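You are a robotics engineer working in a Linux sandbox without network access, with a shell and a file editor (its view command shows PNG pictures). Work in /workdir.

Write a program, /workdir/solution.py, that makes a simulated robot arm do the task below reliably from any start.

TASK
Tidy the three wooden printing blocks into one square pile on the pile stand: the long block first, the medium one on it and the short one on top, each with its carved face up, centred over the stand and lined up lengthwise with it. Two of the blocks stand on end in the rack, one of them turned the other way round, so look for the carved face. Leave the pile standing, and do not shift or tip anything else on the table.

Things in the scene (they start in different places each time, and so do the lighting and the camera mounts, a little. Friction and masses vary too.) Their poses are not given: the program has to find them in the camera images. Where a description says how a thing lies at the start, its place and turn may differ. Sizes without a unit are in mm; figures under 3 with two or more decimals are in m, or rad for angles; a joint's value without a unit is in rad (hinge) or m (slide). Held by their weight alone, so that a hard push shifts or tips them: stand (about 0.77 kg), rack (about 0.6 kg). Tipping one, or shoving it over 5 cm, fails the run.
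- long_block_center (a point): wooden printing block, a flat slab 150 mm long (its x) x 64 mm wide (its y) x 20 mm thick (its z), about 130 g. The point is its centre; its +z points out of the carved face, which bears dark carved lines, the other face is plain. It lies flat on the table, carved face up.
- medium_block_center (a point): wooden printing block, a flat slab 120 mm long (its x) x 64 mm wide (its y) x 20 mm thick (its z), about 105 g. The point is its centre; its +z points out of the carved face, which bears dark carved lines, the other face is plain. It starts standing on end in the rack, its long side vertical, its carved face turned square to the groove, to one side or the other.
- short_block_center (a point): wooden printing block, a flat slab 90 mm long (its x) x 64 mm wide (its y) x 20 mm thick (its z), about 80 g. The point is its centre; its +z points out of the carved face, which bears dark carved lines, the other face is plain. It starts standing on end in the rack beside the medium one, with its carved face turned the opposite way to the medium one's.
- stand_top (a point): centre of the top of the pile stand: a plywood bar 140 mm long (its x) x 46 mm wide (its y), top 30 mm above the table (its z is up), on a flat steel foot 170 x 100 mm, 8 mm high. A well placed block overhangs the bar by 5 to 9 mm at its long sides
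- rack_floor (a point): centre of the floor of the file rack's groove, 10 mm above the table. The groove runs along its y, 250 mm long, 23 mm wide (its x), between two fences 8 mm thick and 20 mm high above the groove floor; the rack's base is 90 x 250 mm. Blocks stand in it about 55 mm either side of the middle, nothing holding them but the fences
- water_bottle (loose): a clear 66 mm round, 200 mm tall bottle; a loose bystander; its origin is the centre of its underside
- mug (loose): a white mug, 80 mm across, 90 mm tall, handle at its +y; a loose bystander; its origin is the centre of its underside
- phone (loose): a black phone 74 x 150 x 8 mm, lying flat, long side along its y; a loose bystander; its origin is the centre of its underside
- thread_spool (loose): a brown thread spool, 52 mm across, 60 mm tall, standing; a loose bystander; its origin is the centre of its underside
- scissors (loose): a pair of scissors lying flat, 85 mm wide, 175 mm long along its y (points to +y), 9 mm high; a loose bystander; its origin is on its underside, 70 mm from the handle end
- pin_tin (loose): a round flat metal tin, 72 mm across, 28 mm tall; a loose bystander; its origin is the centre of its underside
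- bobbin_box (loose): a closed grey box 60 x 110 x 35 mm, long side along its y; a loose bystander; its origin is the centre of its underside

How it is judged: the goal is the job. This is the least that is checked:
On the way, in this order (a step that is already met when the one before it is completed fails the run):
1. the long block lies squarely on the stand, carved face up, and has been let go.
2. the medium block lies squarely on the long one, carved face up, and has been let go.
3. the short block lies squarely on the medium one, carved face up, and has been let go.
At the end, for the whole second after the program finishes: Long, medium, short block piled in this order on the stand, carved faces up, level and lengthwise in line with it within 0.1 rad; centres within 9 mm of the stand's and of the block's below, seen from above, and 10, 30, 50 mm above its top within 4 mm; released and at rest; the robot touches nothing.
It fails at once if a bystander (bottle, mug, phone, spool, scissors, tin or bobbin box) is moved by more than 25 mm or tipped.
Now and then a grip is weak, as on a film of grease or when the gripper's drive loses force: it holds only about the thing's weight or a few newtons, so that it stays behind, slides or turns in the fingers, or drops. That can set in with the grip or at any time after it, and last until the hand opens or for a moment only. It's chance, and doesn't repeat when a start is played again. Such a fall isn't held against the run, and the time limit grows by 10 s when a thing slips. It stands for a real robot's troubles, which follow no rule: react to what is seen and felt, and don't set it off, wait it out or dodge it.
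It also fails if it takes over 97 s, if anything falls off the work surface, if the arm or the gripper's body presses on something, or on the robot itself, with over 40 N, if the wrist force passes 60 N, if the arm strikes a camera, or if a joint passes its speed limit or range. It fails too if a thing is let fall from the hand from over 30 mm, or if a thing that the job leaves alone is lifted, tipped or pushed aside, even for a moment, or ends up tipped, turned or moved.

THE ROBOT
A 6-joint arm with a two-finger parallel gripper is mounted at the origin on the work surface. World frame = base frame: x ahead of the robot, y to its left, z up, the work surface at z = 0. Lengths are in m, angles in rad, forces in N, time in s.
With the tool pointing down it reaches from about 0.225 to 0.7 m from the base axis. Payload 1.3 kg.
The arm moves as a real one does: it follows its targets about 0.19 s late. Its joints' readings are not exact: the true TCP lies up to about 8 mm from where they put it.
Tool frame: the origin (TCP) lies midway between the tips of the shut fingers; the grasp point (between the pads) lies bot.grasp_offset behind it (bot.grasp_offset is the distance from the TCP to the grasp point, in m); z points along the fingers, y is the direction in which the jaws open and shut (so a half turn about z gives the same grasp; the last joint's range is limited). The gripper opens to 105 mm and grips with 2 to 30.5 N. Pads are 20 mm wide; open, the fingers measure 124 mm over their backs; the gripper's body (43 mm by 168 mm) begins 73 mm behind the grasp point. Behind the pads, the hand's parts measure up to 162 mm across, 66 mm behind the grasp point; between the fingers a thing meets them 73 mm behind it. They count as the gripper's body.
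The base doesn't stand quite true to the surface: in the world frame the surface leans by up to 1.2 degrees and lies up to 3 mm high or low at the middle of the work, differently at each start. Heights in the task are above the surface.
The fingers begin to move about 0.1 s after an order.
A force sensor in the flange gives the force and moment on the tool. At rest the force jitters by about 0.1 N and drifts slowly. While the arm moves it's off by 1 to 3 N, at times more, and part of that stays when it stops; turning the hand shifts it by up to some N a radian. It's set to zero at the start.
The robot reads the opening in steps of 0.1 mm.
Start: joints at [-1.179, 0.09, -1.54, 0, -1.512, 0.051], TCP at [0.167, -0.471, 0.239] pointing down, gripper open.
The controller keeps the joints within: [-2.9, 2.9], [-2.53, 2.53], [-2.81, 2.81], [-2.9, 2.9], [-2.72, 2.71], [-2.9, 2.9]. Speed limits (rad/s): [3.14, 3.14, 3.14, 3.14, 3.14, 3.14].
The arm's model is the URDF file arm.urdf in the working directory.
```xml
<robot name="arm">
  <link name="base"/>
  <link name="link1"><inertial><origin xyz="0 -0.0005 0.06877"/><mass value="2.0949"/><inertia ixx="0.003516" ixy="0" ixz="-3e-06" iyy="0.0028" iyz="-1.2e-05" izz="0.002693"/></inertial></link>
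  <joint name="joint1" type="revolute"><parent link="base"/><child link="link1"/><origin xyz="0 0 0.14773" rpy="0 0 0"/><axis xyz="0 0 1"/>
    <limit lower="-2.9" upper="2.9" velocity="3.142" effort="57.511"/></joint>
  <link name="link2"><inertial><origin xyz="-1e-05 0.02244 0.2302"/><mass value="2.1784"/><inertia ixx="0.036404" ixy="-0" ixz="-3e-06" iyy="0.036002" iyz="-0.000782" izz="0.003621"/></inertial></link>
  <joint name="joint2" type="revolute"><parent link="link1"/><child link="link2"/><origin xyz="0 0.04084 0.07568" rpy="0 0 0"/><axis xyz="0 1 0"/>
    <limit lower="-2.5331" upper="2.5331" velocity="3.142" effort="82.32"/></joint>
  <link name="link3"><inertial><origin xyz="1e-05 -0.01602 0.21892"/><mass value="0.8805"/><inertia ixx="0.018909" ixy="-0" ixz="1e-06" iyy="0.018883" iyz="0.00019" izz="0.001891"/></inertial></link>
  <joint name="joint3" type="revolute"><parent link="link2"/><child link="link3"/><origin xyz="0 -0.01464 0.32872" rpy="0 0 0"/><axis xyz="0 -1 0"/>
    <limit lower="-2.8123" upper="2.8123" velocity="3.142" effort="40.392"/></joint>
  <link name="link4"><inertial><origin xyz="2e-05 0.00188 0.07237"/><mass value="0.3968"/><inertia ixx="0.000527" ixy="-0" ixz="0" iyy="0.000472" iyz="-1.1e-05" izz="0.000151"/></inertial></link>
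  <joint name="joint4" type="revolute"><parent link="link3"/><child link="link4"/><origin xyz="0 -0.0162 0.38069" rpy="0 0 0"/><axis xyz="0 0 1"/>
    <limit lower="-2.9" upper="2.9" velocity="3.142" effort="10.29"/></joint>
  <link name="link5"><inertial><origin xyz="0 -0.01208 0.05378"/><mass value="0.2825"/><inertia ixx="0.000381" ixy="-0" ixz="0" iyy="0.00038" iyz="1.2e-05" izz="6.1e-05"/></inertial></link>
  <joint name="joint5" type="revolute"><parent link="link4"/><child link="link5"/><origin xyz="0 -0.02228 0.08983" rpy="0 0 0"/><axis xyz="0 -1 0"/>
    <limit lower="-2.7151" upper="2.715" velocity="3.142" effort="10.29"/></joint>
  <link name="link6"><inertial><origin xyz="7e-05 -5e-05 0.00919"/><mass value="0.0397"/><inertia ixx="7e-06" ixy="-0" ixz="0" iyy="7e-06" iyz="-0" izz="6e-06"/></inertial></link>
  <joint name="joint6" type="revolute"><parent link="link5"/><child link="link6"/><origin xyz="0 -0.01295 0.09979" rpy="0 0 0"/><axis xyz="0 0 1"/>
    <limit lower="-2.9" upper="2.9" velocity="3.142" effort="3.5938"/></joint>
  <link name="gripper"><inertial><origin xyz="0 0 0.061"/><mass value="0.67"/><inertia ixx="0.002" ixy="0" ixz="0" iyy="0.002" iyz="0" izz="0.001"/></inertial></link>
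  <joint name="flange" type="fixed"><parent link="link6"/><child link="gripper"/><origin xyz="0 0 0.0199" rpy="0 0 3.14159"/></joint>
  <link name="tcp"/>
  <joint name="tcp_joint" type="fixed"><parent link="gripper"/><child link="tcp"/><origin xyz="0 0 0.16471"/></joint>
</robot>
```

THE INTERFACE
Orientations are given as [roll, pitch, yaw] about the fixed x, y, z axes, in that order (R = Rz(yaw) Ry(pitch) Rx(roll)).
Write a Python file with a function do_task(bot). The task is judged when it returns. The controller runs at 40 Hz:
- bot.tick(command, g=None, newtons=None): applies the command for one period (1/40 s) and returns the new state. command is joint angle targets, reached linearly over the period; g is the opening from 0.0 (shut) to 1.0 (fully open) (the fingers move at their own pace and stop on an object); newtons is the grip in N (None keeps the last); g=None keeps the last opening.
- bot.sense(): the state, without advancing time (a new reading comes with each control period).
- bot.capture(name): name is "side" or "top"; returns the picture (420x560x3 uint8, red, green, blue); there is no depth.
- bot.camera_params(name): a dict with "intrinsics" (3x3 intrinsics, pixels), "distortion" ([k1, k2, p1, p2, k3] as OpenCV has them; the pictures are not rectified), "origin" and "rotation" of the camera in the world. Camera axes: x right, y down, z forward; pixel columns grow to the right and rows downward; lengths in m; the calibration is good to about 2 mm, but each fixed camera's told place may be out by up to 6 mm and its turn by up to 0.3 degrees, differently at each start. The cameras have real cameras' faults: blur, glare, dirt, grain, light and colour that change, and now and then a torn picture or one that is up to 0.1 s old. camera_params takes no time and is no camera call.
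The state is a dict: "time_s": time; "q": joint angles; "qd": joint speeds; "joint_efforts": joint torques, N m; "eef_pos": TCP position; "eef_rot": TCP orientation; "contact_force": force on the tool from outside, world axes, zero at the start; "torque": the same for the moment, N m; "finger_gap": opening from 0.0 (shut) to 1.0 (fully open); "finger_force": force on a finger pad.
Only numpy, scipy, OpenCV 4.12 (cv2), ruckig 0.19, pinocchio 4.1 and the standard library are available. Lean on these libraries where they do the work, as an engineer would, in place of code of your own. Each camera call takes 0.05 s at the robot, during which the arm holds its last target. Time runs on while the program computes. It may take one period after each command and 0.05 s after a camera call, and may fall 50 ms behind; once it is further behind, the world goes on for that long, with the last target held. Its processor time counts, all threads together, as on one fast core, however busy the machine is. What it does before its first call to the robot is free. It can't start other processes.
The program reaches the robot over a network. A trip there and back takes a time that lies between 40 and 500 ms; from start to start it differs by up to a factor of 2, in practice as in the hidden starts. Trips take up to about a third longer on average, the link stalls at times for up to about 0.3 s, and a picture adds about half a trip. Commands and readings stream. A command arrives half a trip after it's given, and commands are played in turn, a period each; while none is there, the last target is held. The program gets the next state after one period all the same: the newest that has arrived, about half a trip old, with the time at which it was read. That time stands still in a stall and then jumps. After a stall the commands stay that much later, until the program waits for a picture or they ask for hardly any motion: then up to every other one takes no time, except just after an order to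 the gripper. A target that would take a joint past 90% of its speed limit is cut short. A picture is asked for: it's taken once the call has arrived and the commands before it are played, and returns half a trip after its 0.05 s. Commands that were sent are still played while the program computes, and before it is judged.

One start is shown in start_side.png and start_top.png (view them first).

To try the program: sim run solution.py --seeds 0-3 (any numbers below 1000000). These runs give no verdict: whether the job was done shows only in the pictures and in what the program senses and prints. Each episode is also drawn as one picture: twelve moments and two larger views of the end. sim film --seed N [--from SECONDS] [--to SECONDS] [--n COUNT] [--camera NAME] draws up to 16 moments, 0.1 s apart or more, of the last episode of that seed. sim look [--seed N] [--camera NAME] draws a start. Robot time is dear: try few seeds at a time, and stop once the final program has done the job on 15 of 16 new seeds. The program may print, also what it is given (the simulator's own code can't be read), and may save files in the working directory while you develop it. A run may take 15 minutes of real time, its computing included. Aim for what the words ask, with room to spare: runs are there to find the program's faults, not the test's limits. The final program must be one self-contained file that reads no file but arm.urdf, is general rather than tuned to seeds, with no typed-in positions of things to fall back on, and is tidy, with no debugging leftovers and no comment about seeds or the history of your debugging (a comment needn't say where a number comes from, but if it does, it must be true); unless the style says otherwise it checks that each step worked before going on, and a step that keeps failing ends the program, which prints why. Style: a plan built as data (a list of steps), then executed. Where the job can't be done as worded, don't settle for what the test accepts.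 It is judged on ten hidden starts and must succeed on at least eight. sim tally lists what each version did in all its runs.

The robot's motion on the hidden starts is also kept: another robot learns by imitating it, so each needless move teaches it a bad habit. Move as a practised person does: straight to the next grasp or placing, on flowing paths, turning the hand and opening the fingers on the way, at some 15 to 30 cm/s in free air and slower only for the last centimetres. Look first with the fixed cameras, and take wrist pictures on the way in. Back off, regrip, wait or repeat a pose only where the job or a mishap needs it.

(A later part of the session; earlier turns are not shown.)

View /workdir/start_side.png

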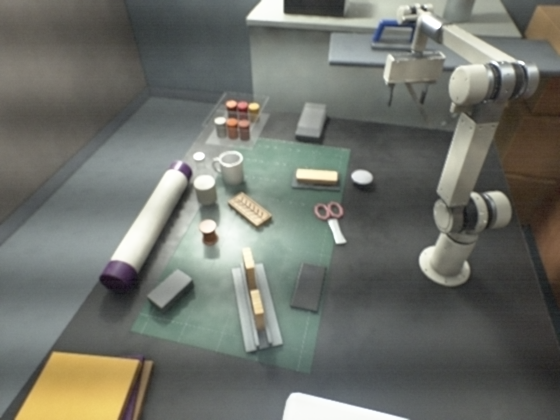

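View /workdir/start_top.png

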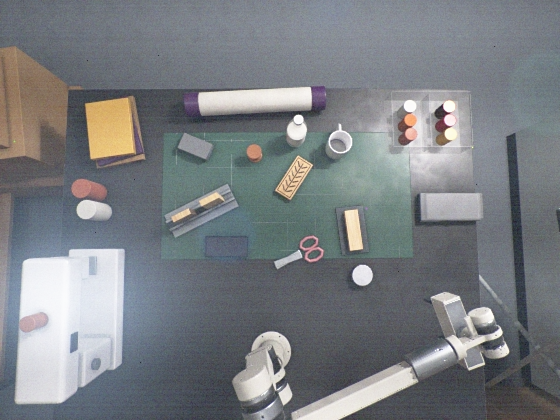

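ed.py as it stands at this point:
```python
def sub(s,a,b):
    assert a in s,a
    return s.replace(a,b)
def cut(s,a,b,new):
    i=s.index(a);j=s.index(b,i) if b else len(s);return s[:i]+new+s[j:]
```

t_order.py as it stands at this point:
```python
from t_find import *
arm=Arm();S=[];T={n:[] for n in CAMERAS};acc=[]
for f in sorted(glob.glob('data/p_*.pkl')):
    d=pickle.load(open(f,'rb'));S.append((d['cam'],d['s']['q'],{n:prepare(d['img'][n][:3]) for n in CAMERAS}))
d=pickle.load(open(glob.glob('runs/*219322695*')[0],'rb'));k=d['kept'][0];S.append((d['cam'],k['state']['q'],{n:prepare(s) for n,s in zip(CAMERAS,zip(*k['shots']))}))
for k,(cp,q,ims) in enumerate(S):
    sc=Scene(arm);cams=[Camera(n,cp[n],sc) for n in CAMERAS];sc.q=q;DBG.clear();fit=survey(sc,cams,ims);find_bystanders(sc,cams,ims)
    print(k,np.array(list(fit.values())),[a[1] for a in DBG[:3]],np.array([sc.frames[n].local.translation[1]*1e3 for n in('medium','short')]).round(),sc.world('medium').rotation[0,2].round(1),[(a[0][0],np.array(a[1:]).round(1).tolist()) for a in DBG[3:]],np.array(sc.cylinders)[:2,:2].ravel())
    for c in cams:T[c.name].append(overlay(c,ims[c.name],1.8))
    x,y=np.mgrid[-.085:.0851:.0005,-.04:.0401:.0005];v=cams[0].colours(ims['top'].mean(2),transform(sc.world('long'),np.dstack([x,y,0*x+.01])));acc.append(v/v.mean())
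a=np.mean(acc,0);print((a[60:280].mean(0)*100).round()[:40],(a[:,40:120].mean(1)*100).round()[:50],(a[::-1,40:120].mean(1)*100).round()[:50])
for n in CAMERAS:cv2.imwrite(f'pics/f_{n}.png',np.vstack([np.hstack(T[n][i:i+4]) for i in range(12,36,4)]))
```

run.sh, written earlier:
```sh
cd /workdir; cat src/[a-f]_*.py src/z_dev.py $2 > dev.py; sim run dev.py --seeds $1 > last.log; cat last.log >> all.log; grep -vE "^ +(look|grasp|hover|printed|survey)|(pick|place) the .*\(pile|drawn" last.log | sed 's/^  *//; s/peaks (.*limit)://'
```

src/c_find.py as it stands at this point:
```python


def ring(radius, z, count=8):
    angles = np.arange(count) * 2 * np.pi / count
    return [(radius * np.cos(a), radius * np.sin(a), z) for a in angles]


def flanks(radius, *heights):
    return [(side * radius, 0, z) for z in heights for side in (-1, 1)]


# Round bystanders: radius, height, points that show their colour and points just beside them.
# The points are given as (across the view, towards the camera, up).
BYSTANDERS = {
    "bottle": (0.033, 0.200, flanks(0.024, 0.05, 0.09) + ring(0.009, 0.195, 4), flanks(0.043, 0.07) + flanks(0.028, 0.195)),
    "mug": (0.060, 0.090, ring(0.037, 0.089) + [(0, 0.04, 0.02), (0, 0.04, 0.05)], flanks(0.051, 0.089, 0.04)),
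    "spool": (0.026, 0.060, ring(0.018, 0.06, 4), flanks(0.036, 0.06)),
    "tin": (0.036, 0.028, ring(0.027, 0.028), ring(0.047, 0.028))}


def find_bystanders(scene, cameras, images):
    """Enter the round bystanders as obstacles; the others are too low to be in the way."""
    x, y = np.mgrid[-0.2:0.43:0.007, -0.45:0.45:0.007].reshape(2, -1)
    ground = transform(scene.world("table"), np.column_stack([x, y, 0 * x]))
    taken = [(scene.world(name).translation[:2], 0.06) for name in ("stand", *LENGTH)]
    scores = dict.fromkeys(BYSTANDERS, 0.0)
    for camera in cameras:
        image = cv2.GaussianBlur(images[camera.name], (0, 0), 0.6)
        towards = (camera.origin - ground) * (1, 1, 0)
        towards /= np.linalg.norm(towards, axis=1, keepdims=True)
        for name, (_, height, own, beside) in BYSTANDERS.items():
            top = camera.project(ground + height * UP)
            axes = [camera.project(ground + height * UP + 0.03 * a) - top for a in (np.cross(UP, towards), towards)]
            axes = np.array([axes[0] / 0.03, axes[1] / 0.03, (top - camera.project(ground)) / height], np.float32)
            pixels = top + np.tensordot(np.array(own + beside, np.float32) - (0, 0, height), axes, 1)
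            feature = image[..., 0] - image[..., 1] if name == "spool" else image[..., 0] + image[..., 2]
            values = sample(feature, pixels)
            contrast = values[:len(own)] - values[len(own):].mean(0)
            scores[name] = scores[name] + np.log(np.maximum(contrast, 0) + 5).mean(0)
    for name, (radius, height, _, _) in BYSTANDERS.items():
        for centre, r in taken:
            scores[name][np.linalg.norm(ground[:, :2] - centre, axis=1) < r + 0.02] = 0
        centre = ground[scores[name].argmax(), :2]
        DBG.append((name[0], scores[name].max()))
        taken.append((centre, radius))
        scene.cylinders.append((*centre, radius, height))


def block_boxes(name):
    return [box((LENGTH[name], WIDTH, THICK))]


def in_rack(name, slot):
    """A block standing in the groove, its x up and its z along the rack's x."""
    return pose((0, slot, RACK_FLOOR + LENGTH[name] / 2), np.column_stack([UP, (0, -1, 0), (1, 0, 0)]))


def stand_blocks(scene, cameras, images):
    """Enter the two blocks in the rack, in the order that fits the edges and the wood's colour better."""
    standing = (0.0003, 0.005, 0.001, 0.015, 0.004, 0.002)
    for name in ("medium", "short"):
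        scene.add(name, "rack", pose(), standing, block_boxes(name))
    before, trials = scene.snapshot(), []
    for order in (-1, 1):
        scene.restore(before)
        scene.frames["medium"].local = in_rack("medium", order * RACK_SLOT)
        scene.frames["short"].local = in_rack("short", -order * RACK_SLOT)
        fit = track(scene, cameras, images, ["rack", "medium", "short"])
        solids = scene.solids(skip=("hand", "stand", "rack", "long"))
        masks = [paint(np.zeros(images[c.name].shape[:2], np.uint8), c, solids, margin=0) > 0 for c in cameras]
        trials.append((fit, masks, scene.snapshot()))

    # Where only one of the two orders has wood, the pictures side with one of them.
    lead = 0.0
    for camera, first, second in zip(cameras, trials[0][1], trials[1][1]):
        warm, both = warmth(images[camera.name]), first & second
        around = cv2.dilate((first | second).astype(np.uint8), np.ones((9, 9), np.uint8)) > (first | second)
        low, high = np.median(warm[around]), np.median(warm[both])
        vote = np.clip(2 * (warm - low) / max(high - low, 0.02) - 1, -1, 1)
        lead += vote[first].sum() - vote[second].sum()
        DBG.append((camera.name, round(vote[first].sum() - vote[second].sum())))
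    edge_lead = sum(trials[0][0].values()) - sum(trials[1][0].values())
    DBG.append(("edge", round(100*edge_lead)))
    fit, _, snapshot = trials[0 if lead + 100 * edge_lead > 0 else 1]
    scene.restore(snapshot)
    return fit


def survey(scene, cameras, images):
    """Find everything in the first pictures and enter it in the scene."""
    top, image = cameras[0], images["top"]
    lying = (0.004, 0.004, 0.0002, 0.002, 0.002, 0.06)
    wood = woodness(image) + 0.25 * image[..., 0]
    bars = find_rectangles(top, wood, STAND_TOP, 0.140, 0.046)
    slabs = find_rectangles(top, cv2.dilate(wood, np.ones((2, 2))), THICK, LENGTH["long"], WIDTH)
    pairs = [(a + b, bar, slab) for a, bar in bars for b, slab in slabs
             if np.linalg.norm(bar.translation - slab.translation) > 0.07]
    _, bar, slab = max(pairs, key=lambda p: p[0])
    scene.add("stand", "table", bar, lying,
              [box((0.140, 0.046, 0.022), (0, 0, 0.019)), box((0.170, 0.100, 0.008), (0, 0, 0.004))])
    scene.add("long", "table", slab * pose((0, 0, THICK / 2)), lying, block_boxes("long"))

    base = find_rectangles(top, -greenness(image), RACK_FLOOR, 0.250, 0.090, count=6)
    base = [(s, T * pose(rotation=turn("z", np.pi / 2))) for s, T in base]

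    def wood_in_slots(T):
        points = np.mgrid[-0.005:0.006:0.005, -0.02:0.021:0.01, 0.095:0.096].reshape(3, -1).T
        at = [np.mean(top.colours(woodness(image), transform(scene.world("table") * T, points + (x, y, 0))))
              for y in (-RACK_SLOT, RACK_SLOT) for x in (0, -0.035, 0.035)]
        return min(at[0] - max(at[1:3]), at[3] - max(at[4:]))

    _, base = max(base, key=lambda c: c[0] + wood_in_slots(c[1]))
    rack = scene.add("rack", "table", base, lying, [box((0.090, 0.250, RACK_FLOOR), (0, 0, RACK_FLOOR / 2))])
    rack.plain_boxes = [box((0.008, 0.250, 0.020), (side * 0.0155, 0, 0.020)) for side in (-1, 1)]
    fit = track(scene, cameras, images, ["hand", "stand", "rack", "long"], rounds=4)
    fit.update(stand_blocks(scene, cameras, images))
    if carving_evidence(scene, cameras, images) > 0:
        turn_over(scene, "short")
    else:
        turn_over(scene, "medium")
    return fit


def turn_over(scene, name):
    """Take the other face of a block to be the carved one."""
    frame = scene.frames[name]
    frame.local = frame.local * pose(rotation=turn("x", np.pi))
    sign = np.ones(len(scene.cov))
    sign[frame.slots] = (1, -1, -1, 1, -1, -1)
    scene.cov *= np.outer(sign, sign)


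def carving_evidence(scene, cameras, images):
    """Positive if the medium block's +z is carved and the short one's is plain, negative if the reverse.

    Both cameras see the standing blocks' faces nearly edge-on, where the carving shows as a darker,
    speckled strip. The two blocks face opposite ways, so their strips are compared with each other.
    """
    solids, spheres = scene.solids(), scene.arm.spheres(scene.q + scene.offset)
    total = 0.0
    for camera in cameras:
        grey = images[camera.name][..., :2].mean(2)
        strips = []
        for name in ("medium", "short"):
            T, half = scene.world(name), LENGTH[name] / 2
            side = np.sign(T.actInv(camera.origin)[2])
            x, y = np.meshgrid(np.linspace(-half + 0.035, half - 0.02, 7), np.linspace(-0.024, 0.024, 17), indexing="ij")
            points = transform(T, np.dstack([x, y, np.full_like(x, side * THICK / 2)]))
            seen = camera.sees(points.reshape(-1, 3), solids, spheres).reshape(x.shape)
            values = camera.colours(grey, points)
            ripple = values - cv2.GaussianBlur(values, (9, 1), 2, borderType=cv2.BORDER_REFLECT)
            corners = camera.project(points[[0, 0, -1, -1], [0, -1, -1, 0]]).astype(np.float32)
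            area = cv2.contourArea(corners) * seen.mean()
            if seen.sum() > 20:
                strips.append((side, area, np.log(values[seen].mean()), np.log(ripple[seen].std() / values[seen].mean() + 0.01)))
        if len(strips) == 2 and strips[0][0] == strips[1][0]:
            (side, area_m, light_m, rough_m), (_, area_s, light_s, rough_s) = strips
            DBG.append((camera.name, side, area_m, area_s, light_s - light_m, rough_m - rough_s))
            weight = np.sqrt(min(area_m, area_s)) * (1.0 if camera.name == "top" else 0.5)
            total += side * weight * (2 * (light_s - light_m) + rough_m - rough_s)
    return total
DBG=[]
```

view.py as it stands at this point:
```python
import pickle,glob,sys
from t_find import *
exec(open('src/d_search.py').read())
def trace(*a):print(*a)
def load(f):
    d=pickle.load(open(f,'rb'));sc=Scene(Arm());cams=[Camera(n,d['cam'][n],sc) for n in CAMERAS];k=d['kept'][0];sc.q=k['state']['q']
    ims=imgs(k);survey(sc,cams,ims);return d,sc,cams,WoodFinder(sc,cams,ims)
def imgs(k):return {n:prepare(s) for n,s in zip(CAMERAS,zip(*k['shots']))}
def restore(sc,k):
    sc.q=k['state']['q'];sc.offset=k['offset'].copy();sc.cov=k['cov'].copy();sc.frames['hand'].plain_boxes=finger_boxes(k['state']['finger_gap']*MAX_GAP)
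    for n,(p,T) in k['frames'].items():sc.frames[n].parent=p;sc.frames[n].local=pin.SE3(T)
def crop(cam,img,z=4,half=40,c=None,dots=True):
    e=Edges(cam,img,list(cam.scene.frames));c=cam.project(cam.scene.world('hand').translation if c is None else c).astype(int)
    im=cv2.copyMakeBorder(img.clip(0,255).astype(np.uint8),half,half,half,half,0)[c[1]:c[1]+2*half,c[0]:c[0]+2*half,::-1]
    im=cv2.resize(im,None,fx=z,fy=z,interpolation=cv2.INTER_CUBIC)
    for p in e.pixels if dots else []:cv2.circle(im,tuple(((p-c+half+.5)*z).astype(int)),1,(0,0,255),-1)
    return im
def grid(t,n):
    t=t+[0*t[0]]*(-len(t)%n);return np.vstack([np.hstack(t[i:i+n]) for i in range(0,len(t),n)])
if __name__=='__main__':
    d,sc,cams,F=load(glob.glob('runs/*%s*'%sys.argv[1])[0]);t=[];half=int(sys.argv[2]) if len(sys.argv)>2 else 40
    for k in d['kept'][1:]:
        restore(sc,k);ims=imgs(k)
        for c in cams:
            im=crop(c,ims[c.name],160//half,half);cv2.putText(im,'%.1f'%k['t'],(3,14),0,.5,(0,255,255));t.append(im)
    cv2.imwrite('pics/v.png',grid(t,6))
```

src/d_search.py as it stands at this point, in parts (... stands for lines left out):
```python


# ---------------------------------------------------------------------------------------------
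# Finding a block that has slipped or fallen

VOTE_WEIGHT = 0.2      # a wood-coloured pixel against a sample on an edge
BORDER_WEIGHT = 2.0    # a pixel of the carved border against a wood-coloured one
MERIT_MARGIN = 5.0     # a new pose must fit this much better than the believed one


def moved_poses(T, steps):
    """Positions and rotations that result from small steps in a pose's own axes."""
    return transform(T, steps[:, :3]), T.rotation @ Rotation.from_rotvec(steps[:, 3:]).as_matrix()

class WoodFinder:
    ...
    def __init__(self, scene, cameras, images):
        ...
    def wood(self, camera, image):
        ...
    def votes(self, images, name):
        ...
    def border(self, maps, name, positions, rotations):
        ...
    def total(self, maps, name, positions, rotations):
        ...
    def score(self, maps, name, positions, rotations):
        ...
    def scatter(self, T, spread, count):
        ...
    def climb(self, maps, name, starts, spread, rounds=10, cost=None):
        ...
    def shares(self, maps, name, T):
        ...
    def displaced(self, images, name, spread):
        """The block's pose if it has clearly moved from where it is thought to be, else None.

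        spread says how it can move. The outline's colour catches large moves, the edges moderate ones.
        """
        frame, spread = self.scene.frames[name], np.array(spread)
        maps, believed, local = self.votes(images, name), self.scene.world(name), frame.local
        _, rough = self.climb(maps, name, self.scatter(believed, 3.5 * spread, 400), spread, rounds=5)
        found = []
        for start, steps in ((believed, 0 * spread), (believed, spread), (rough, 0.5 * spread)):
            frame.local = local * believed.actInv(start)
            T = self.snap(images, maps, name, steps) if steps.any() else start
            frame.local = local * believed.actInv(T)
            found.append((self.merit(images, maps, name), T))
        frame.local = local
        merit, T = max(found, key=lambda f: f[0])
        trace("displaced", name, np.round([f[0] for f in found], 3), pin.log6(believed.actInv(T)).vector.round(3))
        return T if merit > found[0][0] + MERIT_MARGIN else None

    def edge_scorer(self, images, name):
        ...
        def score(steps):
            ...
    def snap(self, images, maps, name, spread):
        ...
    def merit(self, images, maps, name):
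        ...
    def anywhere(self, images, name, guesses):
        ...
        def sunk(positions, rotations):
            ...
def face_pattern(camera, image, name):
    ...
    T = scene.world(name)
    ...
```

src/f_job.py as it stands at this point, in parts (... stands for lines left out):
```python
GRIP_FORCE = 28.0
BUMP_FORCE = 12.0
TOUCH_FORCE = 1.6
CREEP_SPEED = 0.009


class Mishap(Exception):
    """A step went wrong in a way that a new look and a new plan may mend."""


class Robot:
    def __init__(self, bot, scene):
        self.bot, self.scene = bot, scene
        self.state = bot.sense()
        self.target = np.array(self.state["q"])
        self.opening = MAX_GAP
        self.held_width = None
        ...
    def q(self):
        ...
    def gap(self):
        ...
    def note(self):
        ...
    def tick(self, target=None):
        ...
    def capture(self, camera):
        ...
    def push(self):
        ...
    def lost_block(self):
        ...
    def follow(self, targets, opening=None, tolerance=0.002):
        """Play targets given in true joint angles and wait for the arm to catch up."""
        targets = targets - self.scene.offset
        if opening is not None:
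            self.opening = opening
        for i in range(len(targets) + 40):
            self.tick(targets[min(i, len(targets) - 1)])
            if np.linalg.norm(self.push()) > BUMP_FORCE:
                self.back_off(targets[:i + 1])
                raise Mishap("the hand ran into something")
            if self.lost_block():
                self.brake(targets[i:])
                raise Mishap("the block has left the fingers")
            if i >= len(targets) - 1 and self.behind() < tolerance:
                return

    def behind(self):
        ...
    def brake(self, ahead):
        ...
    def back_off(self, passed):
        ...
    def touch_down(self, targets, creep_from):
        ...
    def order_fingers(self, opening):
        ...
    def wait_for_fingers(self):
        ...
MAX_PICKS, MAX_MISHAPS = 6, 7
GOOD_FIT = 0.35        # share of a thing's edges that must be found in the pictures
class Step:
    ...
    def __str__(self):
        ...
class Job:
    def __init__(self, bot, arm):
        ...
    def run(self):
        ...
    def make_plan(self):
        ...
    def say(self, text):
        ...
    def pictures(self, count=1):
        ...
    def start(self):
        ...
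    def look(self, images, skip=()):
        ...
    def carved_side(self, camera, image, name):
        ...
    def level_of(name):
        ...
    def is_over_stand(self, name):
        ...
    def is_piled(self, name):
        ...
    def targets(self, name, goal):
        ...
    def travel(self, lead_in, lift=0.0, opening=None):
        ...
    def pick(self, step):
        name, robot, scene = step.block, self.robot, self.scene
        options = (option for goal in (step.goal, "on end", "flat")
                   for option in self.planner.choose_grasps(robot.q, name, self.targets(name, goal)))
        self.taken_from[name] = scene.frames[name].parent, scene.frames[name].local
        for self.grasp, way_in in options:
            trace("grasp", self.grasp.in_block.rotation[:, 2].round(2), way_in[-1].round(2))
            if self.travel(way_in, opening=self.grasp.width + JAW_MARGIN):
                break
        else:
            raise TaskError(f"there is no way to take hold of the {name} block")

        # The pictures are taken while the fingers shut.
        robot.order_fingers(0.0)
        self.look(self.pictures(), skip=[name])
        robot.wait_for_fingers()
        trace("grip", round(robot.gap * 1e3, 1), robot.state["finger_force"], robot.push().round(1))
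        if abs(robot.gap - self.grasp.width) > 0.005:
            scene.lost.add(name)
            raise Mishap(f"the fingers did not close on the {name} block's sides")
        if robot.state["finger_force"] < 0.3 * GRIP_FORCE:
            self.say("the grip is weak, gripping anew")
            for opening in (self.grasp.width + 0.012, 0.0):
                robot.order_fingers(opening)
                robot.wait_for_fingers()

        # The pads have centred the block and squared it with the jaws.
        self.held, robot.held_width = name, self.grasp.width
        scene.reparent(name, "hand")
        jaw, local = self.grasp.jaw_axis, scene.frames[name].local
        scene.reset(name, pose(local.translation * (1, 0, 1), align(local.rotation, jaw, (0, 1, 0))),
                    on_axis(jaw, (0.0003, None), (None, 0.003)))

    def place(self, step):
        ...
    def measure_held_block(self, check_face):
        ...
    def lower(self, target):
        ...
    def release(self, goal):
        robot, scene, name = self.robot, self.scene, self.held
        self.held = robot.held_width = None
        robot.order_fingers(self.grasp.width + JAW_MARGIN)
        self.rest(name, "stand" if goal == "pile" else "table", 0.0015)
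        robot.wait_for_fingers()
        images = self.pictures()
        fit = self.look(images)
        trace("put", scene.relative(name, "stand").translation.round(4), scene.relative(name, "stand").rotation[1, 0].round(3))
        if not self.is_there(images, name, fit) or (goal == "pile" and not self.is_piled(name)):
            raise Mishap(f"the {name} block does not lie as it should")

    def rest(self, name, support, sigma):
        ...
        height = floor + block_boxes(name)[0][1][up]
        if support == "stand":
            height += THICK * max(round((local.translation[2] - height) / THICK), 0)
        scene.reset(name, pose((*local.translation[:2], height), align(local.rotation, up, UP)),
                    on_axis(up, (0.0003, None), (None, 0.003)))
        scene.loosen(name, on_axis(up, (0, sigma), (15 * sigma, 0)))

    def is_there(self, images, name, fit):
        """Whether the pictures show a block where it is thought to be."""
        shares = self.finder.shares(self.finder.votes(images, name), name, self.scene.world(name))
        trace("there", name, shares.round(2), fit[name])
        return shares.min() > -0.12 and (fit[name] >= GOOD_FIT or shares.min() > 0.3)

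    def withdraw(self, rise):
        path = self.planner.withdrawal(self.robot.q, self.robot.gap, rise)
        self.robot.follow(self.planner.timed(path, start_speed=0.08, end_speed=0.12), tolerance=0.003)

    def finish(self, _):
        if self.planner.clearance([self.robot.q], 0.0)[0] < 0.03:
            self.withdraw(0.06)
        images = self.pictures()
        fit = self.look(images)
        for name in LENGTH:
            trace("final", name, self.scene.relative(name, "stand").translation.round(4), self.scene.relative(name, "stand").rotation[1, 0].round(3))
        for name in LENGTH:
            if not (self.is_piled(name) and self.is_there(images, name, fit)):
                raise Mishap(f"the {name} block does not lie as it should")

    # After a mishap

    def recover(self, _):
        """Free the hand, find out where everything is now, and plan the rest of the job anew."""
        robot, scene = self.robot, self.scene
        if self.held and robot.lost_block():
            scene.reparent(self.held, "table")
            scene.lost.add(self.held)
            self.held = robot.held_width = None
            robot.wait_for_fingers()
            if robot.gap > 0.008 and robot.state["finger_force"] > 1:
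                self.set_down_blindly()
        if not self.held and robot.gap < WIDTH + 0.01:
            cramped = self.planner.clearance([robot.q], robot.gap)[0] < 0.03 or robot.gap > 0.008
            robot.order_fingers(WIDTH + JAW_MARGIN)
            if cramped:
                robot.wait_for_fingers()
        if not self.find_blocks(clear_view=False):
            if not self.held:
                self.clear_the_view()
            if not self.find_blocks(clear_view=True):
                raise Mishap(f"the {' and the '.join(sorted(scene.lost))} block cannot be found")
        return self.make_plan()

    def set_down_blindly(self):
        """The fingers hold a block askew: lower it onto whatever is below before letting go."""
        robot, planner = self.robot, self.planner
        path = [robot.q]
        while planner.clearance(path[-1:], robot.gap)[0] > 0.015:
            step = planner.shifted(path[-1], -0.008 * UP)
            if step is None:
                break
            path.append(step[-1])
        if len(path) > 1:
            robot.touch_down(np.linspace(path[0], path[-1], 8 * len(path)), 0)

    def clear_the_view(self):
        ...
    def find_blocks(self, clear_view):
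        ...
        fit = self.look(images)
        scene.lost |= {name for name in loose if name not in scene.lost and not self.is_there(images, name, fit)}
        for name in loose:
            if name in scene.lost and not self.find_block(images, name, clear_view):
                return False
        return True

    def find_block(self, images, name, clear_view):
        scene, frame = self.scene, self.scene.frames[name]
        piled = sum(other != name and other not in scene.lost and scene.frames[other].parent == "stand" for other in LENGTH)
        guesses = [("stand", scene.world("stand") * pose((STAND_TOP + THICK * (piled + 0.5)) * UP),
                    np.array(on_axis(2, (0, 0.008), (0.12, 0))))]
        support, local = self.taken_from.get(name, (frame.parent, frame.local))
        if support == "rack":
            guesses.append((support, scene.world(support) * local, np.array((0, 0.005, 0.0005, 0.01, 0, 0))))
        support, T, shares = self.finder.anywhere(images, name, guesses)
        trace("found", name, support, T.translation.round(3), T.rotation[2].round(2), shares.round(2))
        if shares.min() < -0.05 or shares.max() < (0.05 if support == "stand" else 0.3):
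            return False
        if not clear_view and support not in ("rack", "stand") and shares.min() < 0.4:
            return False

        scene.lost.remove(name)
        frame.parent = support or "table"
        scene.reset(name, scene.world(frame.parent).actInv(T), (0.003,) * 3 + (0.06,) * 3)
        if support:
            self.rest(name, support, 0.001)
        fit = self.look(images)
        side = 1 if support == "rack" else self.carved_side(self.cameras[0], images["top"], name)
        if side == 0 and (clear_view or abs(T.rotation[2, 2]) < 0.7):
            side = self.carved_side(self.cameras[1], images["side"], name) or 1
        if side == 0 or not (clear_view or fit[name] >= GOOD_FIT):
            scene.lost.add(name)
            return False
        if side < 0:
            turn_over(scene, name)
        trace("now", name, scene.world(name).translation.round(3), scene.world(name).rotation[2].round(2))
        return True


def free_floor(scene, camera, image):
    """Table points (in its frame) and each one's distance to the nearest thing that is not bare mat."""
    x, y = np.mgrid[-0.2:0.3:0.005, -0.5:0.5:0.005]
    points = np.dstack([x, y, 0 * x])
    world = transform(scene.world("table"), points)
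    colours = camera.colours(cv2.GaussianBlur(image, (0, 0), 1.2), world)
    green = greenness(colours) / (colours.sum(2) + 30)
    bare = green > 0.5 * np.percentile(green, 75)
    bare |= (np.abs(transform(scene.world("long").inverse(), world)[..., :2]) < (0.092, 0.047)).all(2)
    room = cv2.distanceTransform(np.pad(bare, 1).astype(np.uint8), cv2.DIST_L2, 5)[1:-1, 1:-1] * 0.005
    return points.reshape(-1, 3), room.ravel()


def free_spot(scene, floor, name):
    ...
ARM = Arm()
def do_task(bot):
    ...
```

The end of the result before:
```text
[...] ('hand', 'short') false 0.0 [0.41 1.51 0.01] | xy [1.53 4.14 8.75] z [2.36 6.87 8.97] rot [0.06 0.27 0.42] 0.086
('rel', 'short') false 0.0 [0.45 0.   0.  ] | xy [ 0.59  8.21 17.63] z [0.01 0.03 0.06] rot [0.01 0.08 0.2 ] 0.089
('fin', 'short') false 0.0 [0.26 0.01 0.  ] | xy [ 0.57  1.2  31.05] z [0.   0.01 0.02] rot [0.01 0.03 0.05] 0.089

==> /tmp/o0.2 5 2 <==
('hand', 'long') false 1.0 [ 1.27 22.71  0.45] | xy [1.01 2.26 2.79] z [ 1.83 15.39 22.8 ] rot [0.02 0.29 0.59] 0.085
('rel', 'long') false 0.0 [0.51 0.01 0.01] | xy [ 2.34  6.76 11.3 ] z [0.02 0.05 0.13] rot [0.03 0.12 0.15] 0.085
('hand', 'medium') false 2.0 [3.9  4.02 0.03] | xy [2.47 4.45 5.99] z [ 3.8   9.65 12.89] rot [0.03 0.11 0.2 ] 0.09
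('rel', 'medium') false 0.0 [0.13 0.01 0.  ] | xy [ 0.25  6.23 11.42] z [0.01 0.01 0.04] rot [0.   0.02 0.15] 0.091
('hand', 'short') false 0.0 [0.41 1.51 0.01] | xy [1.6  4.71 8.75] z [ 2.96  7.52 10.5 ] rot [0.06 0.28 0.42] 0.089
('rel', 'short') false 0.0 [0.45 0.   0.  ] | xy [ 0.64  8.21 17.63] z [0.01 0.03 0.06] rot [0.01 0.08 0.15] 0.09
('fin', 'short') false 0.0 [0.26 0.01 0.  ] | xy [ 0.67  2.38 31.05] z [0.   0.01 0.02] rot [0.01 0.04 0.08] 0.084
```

```bash
cd /workdir; export OMP_NUM_THREADS=1; python3 - <<'E'
from ed import *
s=open('src/c_find.py').read()
s=sub(s,"""            values = sample(feature, pixels)
            contrast = values[:len(own)] - values[len(own):].mean(0)
""","""            thickened = cv2.dilate(feature, np.ones((3, 3), np.uint8)) if name == "mug" else feature
            contrast = sample(thickened, pixels[:len(own)]) - sample(feature, pixels[len(own):]).mean(0)
""")
s=sub(s,"        DBG.append((name[0], scores[name].max()))\n","        DBG.append((name[0], round(float(scores[name].max()),1)))\n")
open('src/c_find.py','w').write(s)
s=open('src/d_search.py').read()
s=s.replace("VOTE_WEIGHT = 0.2 ","VOTE_WEIGHT = 0.12").replace("MERIT_MARGIN = 5.0","MERIT_MARGIN = 4.0")
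s=sub(s,"            found.append((self.merit(images, maps, name), T))","""            distance = pin.log6(believed.actInv(T)).vector[spread > 0] / spread[spread > 0]
            found.append((self.merit(images, maps, name) - 0.15 * distance @ distance, T))""")
open('src/d_search.py','w').write(s)

s=open('src/f_job.py').read()
# the bump is its own kind of mishap
s=sub(s,'''class Robot:''','''class Bump(Mishap):
    """The hand met something where the scene has nothing."""


class Robot:''')
s=sub(s,'raise Mishap("the hand ran into something")','raise Bump("the hand ran into something")')
s=sub(s,'''            trace("grasp", self.grasp.in_block.rotation[:, 2].round(2), way_in[-1].round(2))
            if self.travel(way_in, opening=self.grasp.width + JAW_MARGIN):
                break
''','''            trace("grasp", self.grasp.in_block.rotation[:, 2].round(2), way_in[-1].round(2))
            try:
                if self.travel(way_in, opening=self.grasp.width + JAW_MARGIN):
                    break
            except Bump:
                self.withdraw(0.04)
                scene.lost.add(name)
                raise
''')
s=cut(s,"    def is_there","    def withdraw",'''    def is_there(self, images, name, fit):
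        """Whether the pictures show a block where it is thought to be; little shows of a covered one."""
        shares = self.finder.shares(self.finder.votes(images, name), name, self.scene.world(name))
        trace("there", name, shares.round(2), round(fit[name], 2))
        covered = self.is_over_stand(name) and any(
            self.is_over_stand(other) and self.scene.relative(other, name).translation[2] > THICK / 2
            for other in LENGTH if other != self.held)
        return shares.min() > -0.12 and (covered or fit[name] >= GOOD_FIT or shares.min() > 0.3)

''')
s=cut(s,"        if not self.find_blocks(clear_view=False):","    def set_down_blindly",'''        if not self.find_blocks(clear_view=False):
            if not self.held:
                self.clear_the_view()
            if not self.find_blocks(clear_view=True):
                raise Mishap(f"the {' and the '.join(sorted(scene.lost))} block cannot be found")
        return self.make_plan()

''')
s=cut(s,"    def find_block(self","def free_floor",'''    def find_block(self, images, name, clear_view):
        """Search for a block; with the hand in the way, only a plain case is accepted."""
        scene, frame = self.scene, self.scene.frames[name]
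        piled = sum(other != name and other not in scene.lost and scene.frames[other].parent == "stand" for other in LENGTH)
        guesses = [("stand", scene.world("stand") * pose((STAND_TOP + THICK * (piled + 0.5)) * UP),
                    on_axis(2, (0, 0.006), (0.1, 0)))]
        parent, local = self.taken_from.get(name, (frame.parent, frame.local))
        origin = scene.world(parent) * local
        if parent == "rack":
            guesses.append((parent, origin, (0, 0.004, 0.0003, 0.006, 0, 0)))
        elif parent == "table" and np.abs(local.rotation[2]).max() > 0.999:
            guesses.append((parent, origin, on_axis(np.abs(local.rotation[2]).argmax(), (0, 0.003), (0.04, 0))))
        support, T, shares = self.finder.anywhere(images, name, guesses)
        trace("found", name, support, T.translation.round(3), T.rotation[2].round(2), shares.round(2))
        moved = pin.log6(origin.actInv(T))
        stayed = support != "stand" and np.linalg.norm(moved.linear) < 0.015 and np.linalg.norm(moved.angular) < 0.2
        if shares.min() < -0.1 or (support != "stand" and shares.max() < 0.25):
            return False
        if not (clear_view or stayed or (support == "table" and shares.min() > 0.5)):
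            return False

        scene.lost.remove(name)
        frame.parent = support or "table"
        scene.reset(name, scene.world(frame.parent).actInv(T), (0.002,) * 3 + (0.04,) * 3)
        if support:
            self.rest(name, support, 0.001)
        self.look(images)
        if not stayed:
            sides = [self.carved_side(camera, images[camera.name], name) for camera in self.cameras]
            if (sides[0] or sides[1]) < 0:
                turn_over(scene, name)
        trace("now", name, scene.world(name).translation.round(3), scene.world(name).rotation[2].round(2))
        return True


''')
s=cut(s,"    def finish(self","    # After a mishap",'''    def finish(self, _):
        scene, top = self.scene, list(LENGTH)[-1]
        if self.planner.clearance([self.robot.q], 0.0)[0] < 0.03:
            self.withdraw(0.05)
        images = self.pictures()
        fit = self.look(images)
        for name in LENGTH:
            trace("final", name, self.scene.relative(name, "stand").translation.round(4), self.scene.relative(name, "stand").rotation[1, 0].round(3))
        if self.finder.displaced(images, top, on_axis(2, (0, 0.004), (0.06, 0))) is not None:
            scene.lost.add(top)
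        for name in LENGTH:
            if not (self.is_piled(name) and self.is_there(images, name, fit)):
                raise Mishap(f"the {name} block does not lie as it should")

''')
s=sub(s,'''        if not self.is_there(images, name, fit) or (goal == "pile" and not self.is_piled(name)):
            raise''','''        if not self.is_there(images, name, fit) or (goal == "pile" and not self.is_piled(name)):
            self.withdraw(0.04)
            scene.lost.add(name)
            raise''')
open('src/f_job.py','w').write(s)
E
python3 t_order.py | grep -o "('m'.*" | cut -c1-14,46- | paste - - - ;  python3 t_slip.py .12 4 2
```

```text
('m', [11.0]), 0.78 -0.11  0.71 -0.22]	('m', [10.8]), 0.7  -0.09  0.74 -0.25]	('m', [11.0]), 0.71 -0.    0.75 -0.26]
('m', [10.6]), 0.73 -0.03  0.7  -0.26]	('m', [10.7]), 0.74 -0.02  0.66 -0.27]	('m', [11.0]), 0.73 -0.08  0.73 -0.25]
('m', [9.8]), 0.78 -0.12  0.71 -0.27]	('m', [10.7]), 0.75 -0.06  0.74 -0.29]	('m', [10.6]), 0.73 -0.04  0.72 -0.28]
('m', [11.2]), 0.73 -0.05  0.78 -0.2 ]	('m', [10.9]), 0.75  0.01  0.73 -0.25]	('m', [10.5]),0.75 -0.07  0.72 -0.26]
('m', [9.5]), 0.73 -0.09  0.68 -0.25]	('m', [9.6]), 0.77 -0.07  0.33 -0.16]	('m', [10.8]), 0.76 -0.03  0.75 -0.16]
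('m', [9.5]), 0.77 -0.04  0.74 -0.25]	('m', [10.8]), 0.72 -0.07  0.71 -0.22]	('m', [10.3]), 0.77 -0.11  0.75 -0.25]
('m', [10.7]), 0.75 -0.07  0.71 -0.18]	('m', [10.2]), 0.71 -0.02  0.69 -0.25]	('m', [10.6]), 0.78 -0.09  0.74 -0.22]
('m', [9.2]), 0.78 -0.11  0.77 -0.29]	('m', [10.6]), 0.71 -0.09  0.71 -0.25]	('m', [10.6]), 0.77 -0.11  0.68 -0.23]
('m', [10.9]), 0.73 -0.02  0.68 -0.25]	('m', [11.1]), 0.77 -0.11  0.71 -0.23]	('m', [9.3]), 0.74 -0.06  0.72  0.18]
('m', [10.1]), 0.74 -0.05  0.72 -0.26]	('m', [8.8]), 0.73 -0.07  0.73 -0.29]	('m', [10.0]), 0.78 -0.1   0.73 -0.27]
('m', [10.9]), 0.74 -0.05  0.72 -0.21]	('m', [11.0]), 0.74 -0.04  0.75 -0.22]	('m', [10.8]), 0.76 -0.09  0.71 -0.32]
('m', [10.6]), 0.74 -0.08  0.72 -0.24]	('m', [9.0]), 0.78 -0.13  0.75 -0.28]	('m', [10.7]), 0.75 -0.08  0.7  -0.22]
('m', [11.0]), 0.71 -0.    0.75 -0.26]		
('hand', 'long') false 0.0 [0.8  0.91 0.03] | xy [1.19 3.67 7.8 ] z [ 1.66  5.97 10.81] rot [0.02 0.17 0.24] 0.093
('rel', 'long') false 0.0 [0.51 0.01 0.01] | xy [ 2.69  7.32 19.97] z [0.02 0.07 0.13] rot [0.03 0.12 0.22] 0.088
('hand', 'medium') false 2.0 [3.8  3.33 0.02] | xy [2.36 4.4  5.99] z [ 3.72  8.49 12.89] rot [0.03 0.1  0.2 ] 0.087
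('rel', 'medium') false 0.0 [0.13 0.01 0.  ] | xy [ 0.24  5.49 10.62] z [0.01 0.01 0.04] rot [0.01 0.03 0.15] 0.094
('hand', 'short') false 0.0 [0.41 1.51 0.01] | xy [1.43 3.66 8.75] z [ 2.63  7.4  10.5 ] rot [0.06 0.19 0.39] 0.099
('rel', 'short') false 0.0 [0.45 0.   0.  ] | xy [ 0.67  8.21 17.63] z [0.01 0.03 0.06] rot [0.01 0.08 0.2 ] 0.092
('fin', 'short') false 0.0 [0.26 0.01 0.  ] | xy [ 0.76  5.29 10.31] z [0.   0.01 0.02] rot [0.01 0.06 0.15] 0.099
```

```bash
cd /workdir; export OMP_NUM_THREADS=1; sed -i 's/MERIT_MARGIN = 4.0/MERIT_MARGIN = 5.5/' src/d_search.py; sed -i 's/ring(0.037, 0.089) + \[(0, 0.04, 0.02), (0, 0.04, 0.05)\], flanks(0.051, 0.089, 0.04))/ring(0.037, 0.089, 14), flanks(0.051, 0.089, 0.04) + [(0, -0.052, 0.089)])/' src/c_find.py;  python3 t_order.py | grep -o "('m'.*" | cut -c1-14,46- | paste - - - &  python3 t_slip.py .12 5.5 2; wait
cat > f2.py <<'E'
_sv=survey
def survey(sc,c,i):
    r=_sv(sc,c,i);turn_over(sc,'medium');turn_over(sc,'short');print('INJECT wrong faces');return r
E
sh run.sh 12 f2.py;  sh run.sh 2,3,13 f1.py
```

```text
('m', [11.1]), 0.78 -0.11  0.71 -0.22]	('m', [10.8]), 0.7  -0.09  0.74 -0.25]	('m', [11.0]), 0.71 -0.    0.75 -0.26]
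('m', [10.7]), 0.73 -0.03  0.7  -0.27]	('m', [10.8]), 0.74 -0.02  0.66 -0.26]	('m', [10.9]), 0.73 -0.08  0.73 -0.25]
('m', [10.7]), 0.78 -0.12  0.71 -0.27]	('m', [10.6]), 0.75 -0.06  0.74 -0.28]	('m', [11.0]), 0.73 -0.04  0.72 -0.28]
('m', [11.2]), 0.73 -0.05  0.78 -0.2 ]	('m', [10.9]), 0.75  0.01  0.72 -0.25]	('m', [10.5]),0.75 -0.07  0.72 -0.26]
('m', [10.6]), 0.73 -0.09  0.68 -0.25]	('m', [9.9]), 0.77 -0.07  0.73 -0.23]	('m', [11.0]), 0.76 -0.03  0.75 -0.16]
('m', [10.2]), 0.77 -0.04  0.73 -0.25]	('m', [11.0]), 0.72 -0.07  0.71 -0.21]	('m', [10.9]), 0.77 -0.11  0.75 -0.25]
('m', [10.8]), 0.75 -0.07  0.71 -0.18]	('m', [10.8]), 0.71 -0.02  0.69 -0.25]	('m', [11.0]), 0.78 -0.09  0.74 -0.21]
('m', [9.8]), 0.78 -0.11  0.77 -0.28]	('m', [10.8]), 0.71 -0.09  0.71 -0.25]	('m', [11.0]), 0.77 -0.11  0.68 -0.23]
('m', [10.9]), 0.73 -0.02  0.68 -0.25]	('m', [11.1]), 0.77 -0.11  0.71 -0.23]	('m', [9.8]), 0.74 -0.06  0.85  0.21]
('m', [10.8]), 0.74 -0.05  0.72 -0.26]	('m', [10.1]), 0.73 -0.07  0.74 -0.29]	('m', [10.5]), 0.78 -0.1   0.85  0.21]
('m', [11.1]), 0.74 -0.05  0.72 -0.22]	('m', [11.1]), 0.74 -0.04  0.75 -0.22]	('m', [10.8]), 0.76 -0.09  0.71 -0.32]
('m', [10.7]), 0.74 -0.08  0.72 -0.24]	('m', [10.2]), 0.78 -0.13  0.75 -0.28]	('m', [10.9]), 0.75 -0.08  0.7  -0.21]
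('m', [11.0]), 0.71 -0.    0.75 -0.26]		
('hand', 'long') false 0.0 [0.8  0.91 0.03] | xy [1.58 4.41 7.8 ] z [ 1.68  6.25 10.81] rot [0.02 0.18 0.29] 0.082
('rel', 'long') false 0.0 [0.51 0.01 0.01] | xy [ 2.79  7.88 19.97] z [0.02 0.07 0.13] rot [0.04 0.13 0.22] 0.084
('hand', 'medium') false 0.0 [0.64 0.88 0.02] | xy [2.41 4.45 5.99] z [ 3.66  7.64 12.89] rot [0.03 0.14 0.2 ] 0.086
('rel', 'medium') false 0.0 [0.13 0.01 0.  ] | xy [ 0.24  3.61 10.47] z [0.01 0.01 0.07] rot [0.01 0.03 0.15] 0.086
('hand', 'short') false 0.0 [0.41 1.51 0.01] | xy [1.6  4.33 8.75] z [ 3.12  7.59 12.86] rot [0.06 0.17 0.39] 0.082
('rel', 'short') false 0.0 [0.45 0.   0.  ] | xy [ 0.74  8.52 17.63] z [0.01 0.04 0.06] rot [0.01 0.1  0.2 ] 0.081
('fin', 'short') false 0.0 [0.26 0.01 0.  ] | xy [ 1.03  6.71 10.31] z [0.   0.02 0.05] rot [0.02 0.07 0.15] 0.083
seed 12: ran (49.12 s, 2.43 s of it while the program computed)
 {'wrist_N': 5.07, 'joint_speed': 0.64}
INJECT wrong faces
displaced long [41.563 41.678 41.712] [ 0.001  0.     0.001  0.    -0.016 -0.   ]
face top 1 0.0 0.15064692 0.0
there long [-0.    0.01] 0.88
displaced medium [50.579 49.997 50.146] [-0.  0.  0. -0.  0.  0.]
face top 1 0.02319669 0.15064692 351.9998352336697
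[ 15.6 s] the medium block shows its plain face
displaced medium [36.503 37.835 38.109] [ 0.004  0.    -0.    -0.     0.023 -0.   ]
there medium [0.33 0.31] 0.83
displaced medium [49.112 47.484 48.548] [-0.  0.  0. -0.  0.  0.]
face top 1 0.14985096 0.15064692 352.67420176323503
there medium [-0.01  0.09] 0.83
displaced short [39.518 39.642 39.752] [ 0.001  0.     0.006  0.    -0.171 -0.   ]
face top 1 0.01134302 0.15064692 248.03661377192475
[ 34.8 s] the short block shows its plain face
displaced short [24.712 26.641 26.838] [ 0.005 -0.    -0.002 -0.    -0.016  0.   ]
there short [0.02 0.35] 0.71
displaced short [37.949 37.558 36.56 ] [ 0.  0.  0.  0. -0.  0.]
face top 1 0.1449425 0.15064692 247.68468725169078
there short [-0.01  0.08] 0.7
[ 46.1 s] finish
final long [-0.0008 -0.0023  0.04  ] 0.005
final medium [-0.0031 -0.0019  0.06  ] -0.001
final short [ 0.0003 -0.0002  0.08  ] 0.001
displaced short [18.181 12.851 18.47 ] [ 0.001  0.    -0.     0.    -0.    -0.004]
there long [-0.01 -0.01] 0.68
there medium [-0. -0.] 0.49
there short [-0.01  0.04] 0.78
[ 47.6 s] the pile is complete
/workdir/runs/r_219851282.pkl
1 run
seed 2: ran (30.17 s, 1.58 s of it while the program computed)
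 {'wrist_N': 5.26, 'joint_speed': 0.54}
displaced long [58.201 60.313 60.753] [-0.001 -0.     0.006  0.     0.016 -0.   ]
face top 1 0.14222151 0.18861021 0.33724840358392427
there long [-0.    0.08] 0.51
displaced medium [49.757 53.264 54.485] [ 0.002 -0.    -0.004 -0.     0.064 -0.   ]
face top 1 0.17788264 0.18861021 348.53688335279
there medium [-0.    0.07] 0.79
INJECT drop short 31 [0.513 0.128 0.105] [1.   0.05 0.02]
[ 20.4 s] the block has left the fingers
[ 20.4 s] recover
there long [-0.01  0.01] 0.33
there medium [-0.    0.04] 0.6
anywhere [(0, 'stand'), (-297, 'rack'), (910, 'table'), (889, None), (491, 'table'), (763, None), (635, 'table'), (736, None)]
found short table [0.607 0.136 0.013] [0.01 0.01 1.  ] [0.73 0.82]
face top 1 0.1593352 0.18861021 198.14313737722114
face side 1 0.07651574 0.033638086 234.01017352659255
now short [0.607 0.136 0.013] [0.01 0.01 1.  ]
displaced short [39.044 39.731 39.897] [-0.001  0.     0.007  0.     0.015 -0.   ]
face top 1 0.089783736 0.18861021 0.35758624006597617
there short [-0.    0.07] 0.85
[ 27.1 s] finish
final long [-0.0026  0.0019  0.0402] 0.029
final medium [-0.0007  0.0025  0.0603] -0.015
final short [0.0025 0.0007 0.08  ] -0.007
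displaced short [8.002 7.205 6.826] [ 0.  0.  0. -0. -0.  0.]
there long [-0.01  0.01] 0.34
there medium [-0.  0.] 0.44
there short [-0.    0.06] 0.88
[ 28.6 s] the pile is complete
/workdir/runs/r_219886577.pkl
seed 3: ran (16.64 s, 1.68 s of it while the program computed)
 {'wrist_N': 3.8, 'joint_speed': 0.55}
displaced long [63.989 63.857 64.363] [ 0.001 -0.    -0.001  0.    -0.008  0.   ]
face top 1 0.13697867 0.18687528 12.024158783865218
there long [0.   0.06] 0.86
INJECT drop medium 54 [0.576 0.043 0.134] [0.71 0.19 0.67]
[ 14.3 s] the block has left the fingers
[ 14.3 s] recover
there long [0.01 0.11] 0.81
there short [0.42 0.75] 0.8
anywhere [(745, 'stand'), (-354, 'rack'), (1065, 'table'), (1053, None), (491, 'table'), (851, None), (732, 'table'), (1044, None)]
found medium table [ 0.565 -0.027  0.012] [0.01 0.   1.  ] [0.79 0.76]
face top 1 0.14177133 0.18687528 294.5568687564228
face side 1 0.07487458 0.046922263 265.833955911221
now medium [ 0.565 -0.026  0.012] [ 0.01 -0.    1.  ]
[ 14.7 s] stopped: there is no way to take hold of the medium block
/workdir/runs/r_219870604.pkl
seed 13: ran (44.93 s, 2.91 s of it while the program computed)
 {'wrist_N': 7.07, 'joint_speed': 0.54}
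displaced long [55.105 54.911 55.32 ] [-0.001 -0.     0.002 -0.     0.053  0.   ]
face top 1 0.0 0.16412151 0.0
there long [-0.    0.05] 0.45
INJECT drop medium 80 [ 0.49  -0.089  0.118] [ 0.06 -0.01  1.  ]
[ 14.2 s] the block has left the fingers
[ 14.2 s] recover
there long [-0.01  0.05] 0.75
there short [0.13 0.76] 0.89
anywhere [(89, 'stand'), (-328, 'rack'), (-341, 'table'), (-90, None), (-132, 'table'), (-43, None), (-197, 'table'), (-91, None)]
found medium stand [ 0.483 -0.102  0.06 ] [ 0.01 -0.    1.  ] [-0.    0.02]
there long [-0.01  0.15] 0.75
there short [0.09 0.76] 0.86
anywhere [(136, 'stand'), (-405, 'rack'), (-318, 'table'), (-63, None), (-106, 'table'), (-53, None), (-139, 'table'), (-56, None)]
found medium stand [ 0.483 -0.102  0.06 ] [ 0.01 -0.    1.  ] [-0.    0.07]
face top 1 0.1614225 0.16412151 325.1104153844062
face side 1 0.06840163 0.047275797 248.46960865007713
now medium [ 0.484 -0.102  0.06 ] [ 0.01 -0.    1.  ]
displaced medium [53.512 53.868 53.845] [ 0.001 -0.     0.001 -0.     0.028 -0.   ]
face top 1 0.15299612 0.16412151 140.74223249123798
there medium [0.   0.03] 0.59
[ 25.1 s] the medium block does not lie as it should
[ 25.1 s] recover
there long [-0.01  0.14] 0.68
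there short [0.11 0.77] 0.86
anywhere [(193, 'stand'), (65, 'table'), (176, None), (53, 'table'), (90, None), (102, 'table'), (96, None)]
found medium stand [ 0.475 -0.105  0.06 ] [ 0.01 -0.    1.  ] [0.02 0.13]
there long [-0.01  0.13] 0.73
there short [0.1  0.77] 0.91
anywhere [(196, 'stand'), (65, 'table'), (177, None), (55, 'table'), (89, None), (103, 'table'), (150, None)]
found medium stand [ 0.475 -0.105  0.06 ] [ 0.01 -0.    1.  ] [0.02 0.13]
face top 1 0.1599311 0.16412151 325.646245873766
face side 1 0.06552738 0.047275797 247.92575285304338
now medium [ 0.475 -0.106  0.061] [ 0.01 -0.    1.  ]
displaced medium [51.087 51.407 51.092] [-0.     0.    -0.    -0.     0.032 -0.   ]
face top 1 0.15197274 0.16412151 148.00968831647577
there medium [-0.    0.04] 0.7
displaced short [27.699 27.832 27.792] [ 0.    -0.    -0.     0.    -0.035  0.   ]
face top 1 0.2028341 0.16412151 182.92039168236607
there short [-0.    0.01] 0.85
[ 41.8 s] finish
final long [-0.0041 -0.0031  0.04  ] 0.004
final medium [-0.0002 -0.0006  0.0602] 0.005
final short [-0.003  -0.0002  0.08  ] 0.002
displaced short [27.565 27.373 27.077] [ 0.  0.  0.  0.  0. -0.]
there long [-0.01  0.  ] 0.64
there medium [-0.    0.01] 0.62
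there short [-0.    0.05] 0.81
[ 43.4 s] the pile is complete
/workdir/runs/r_219898784.pkl
3 run
```

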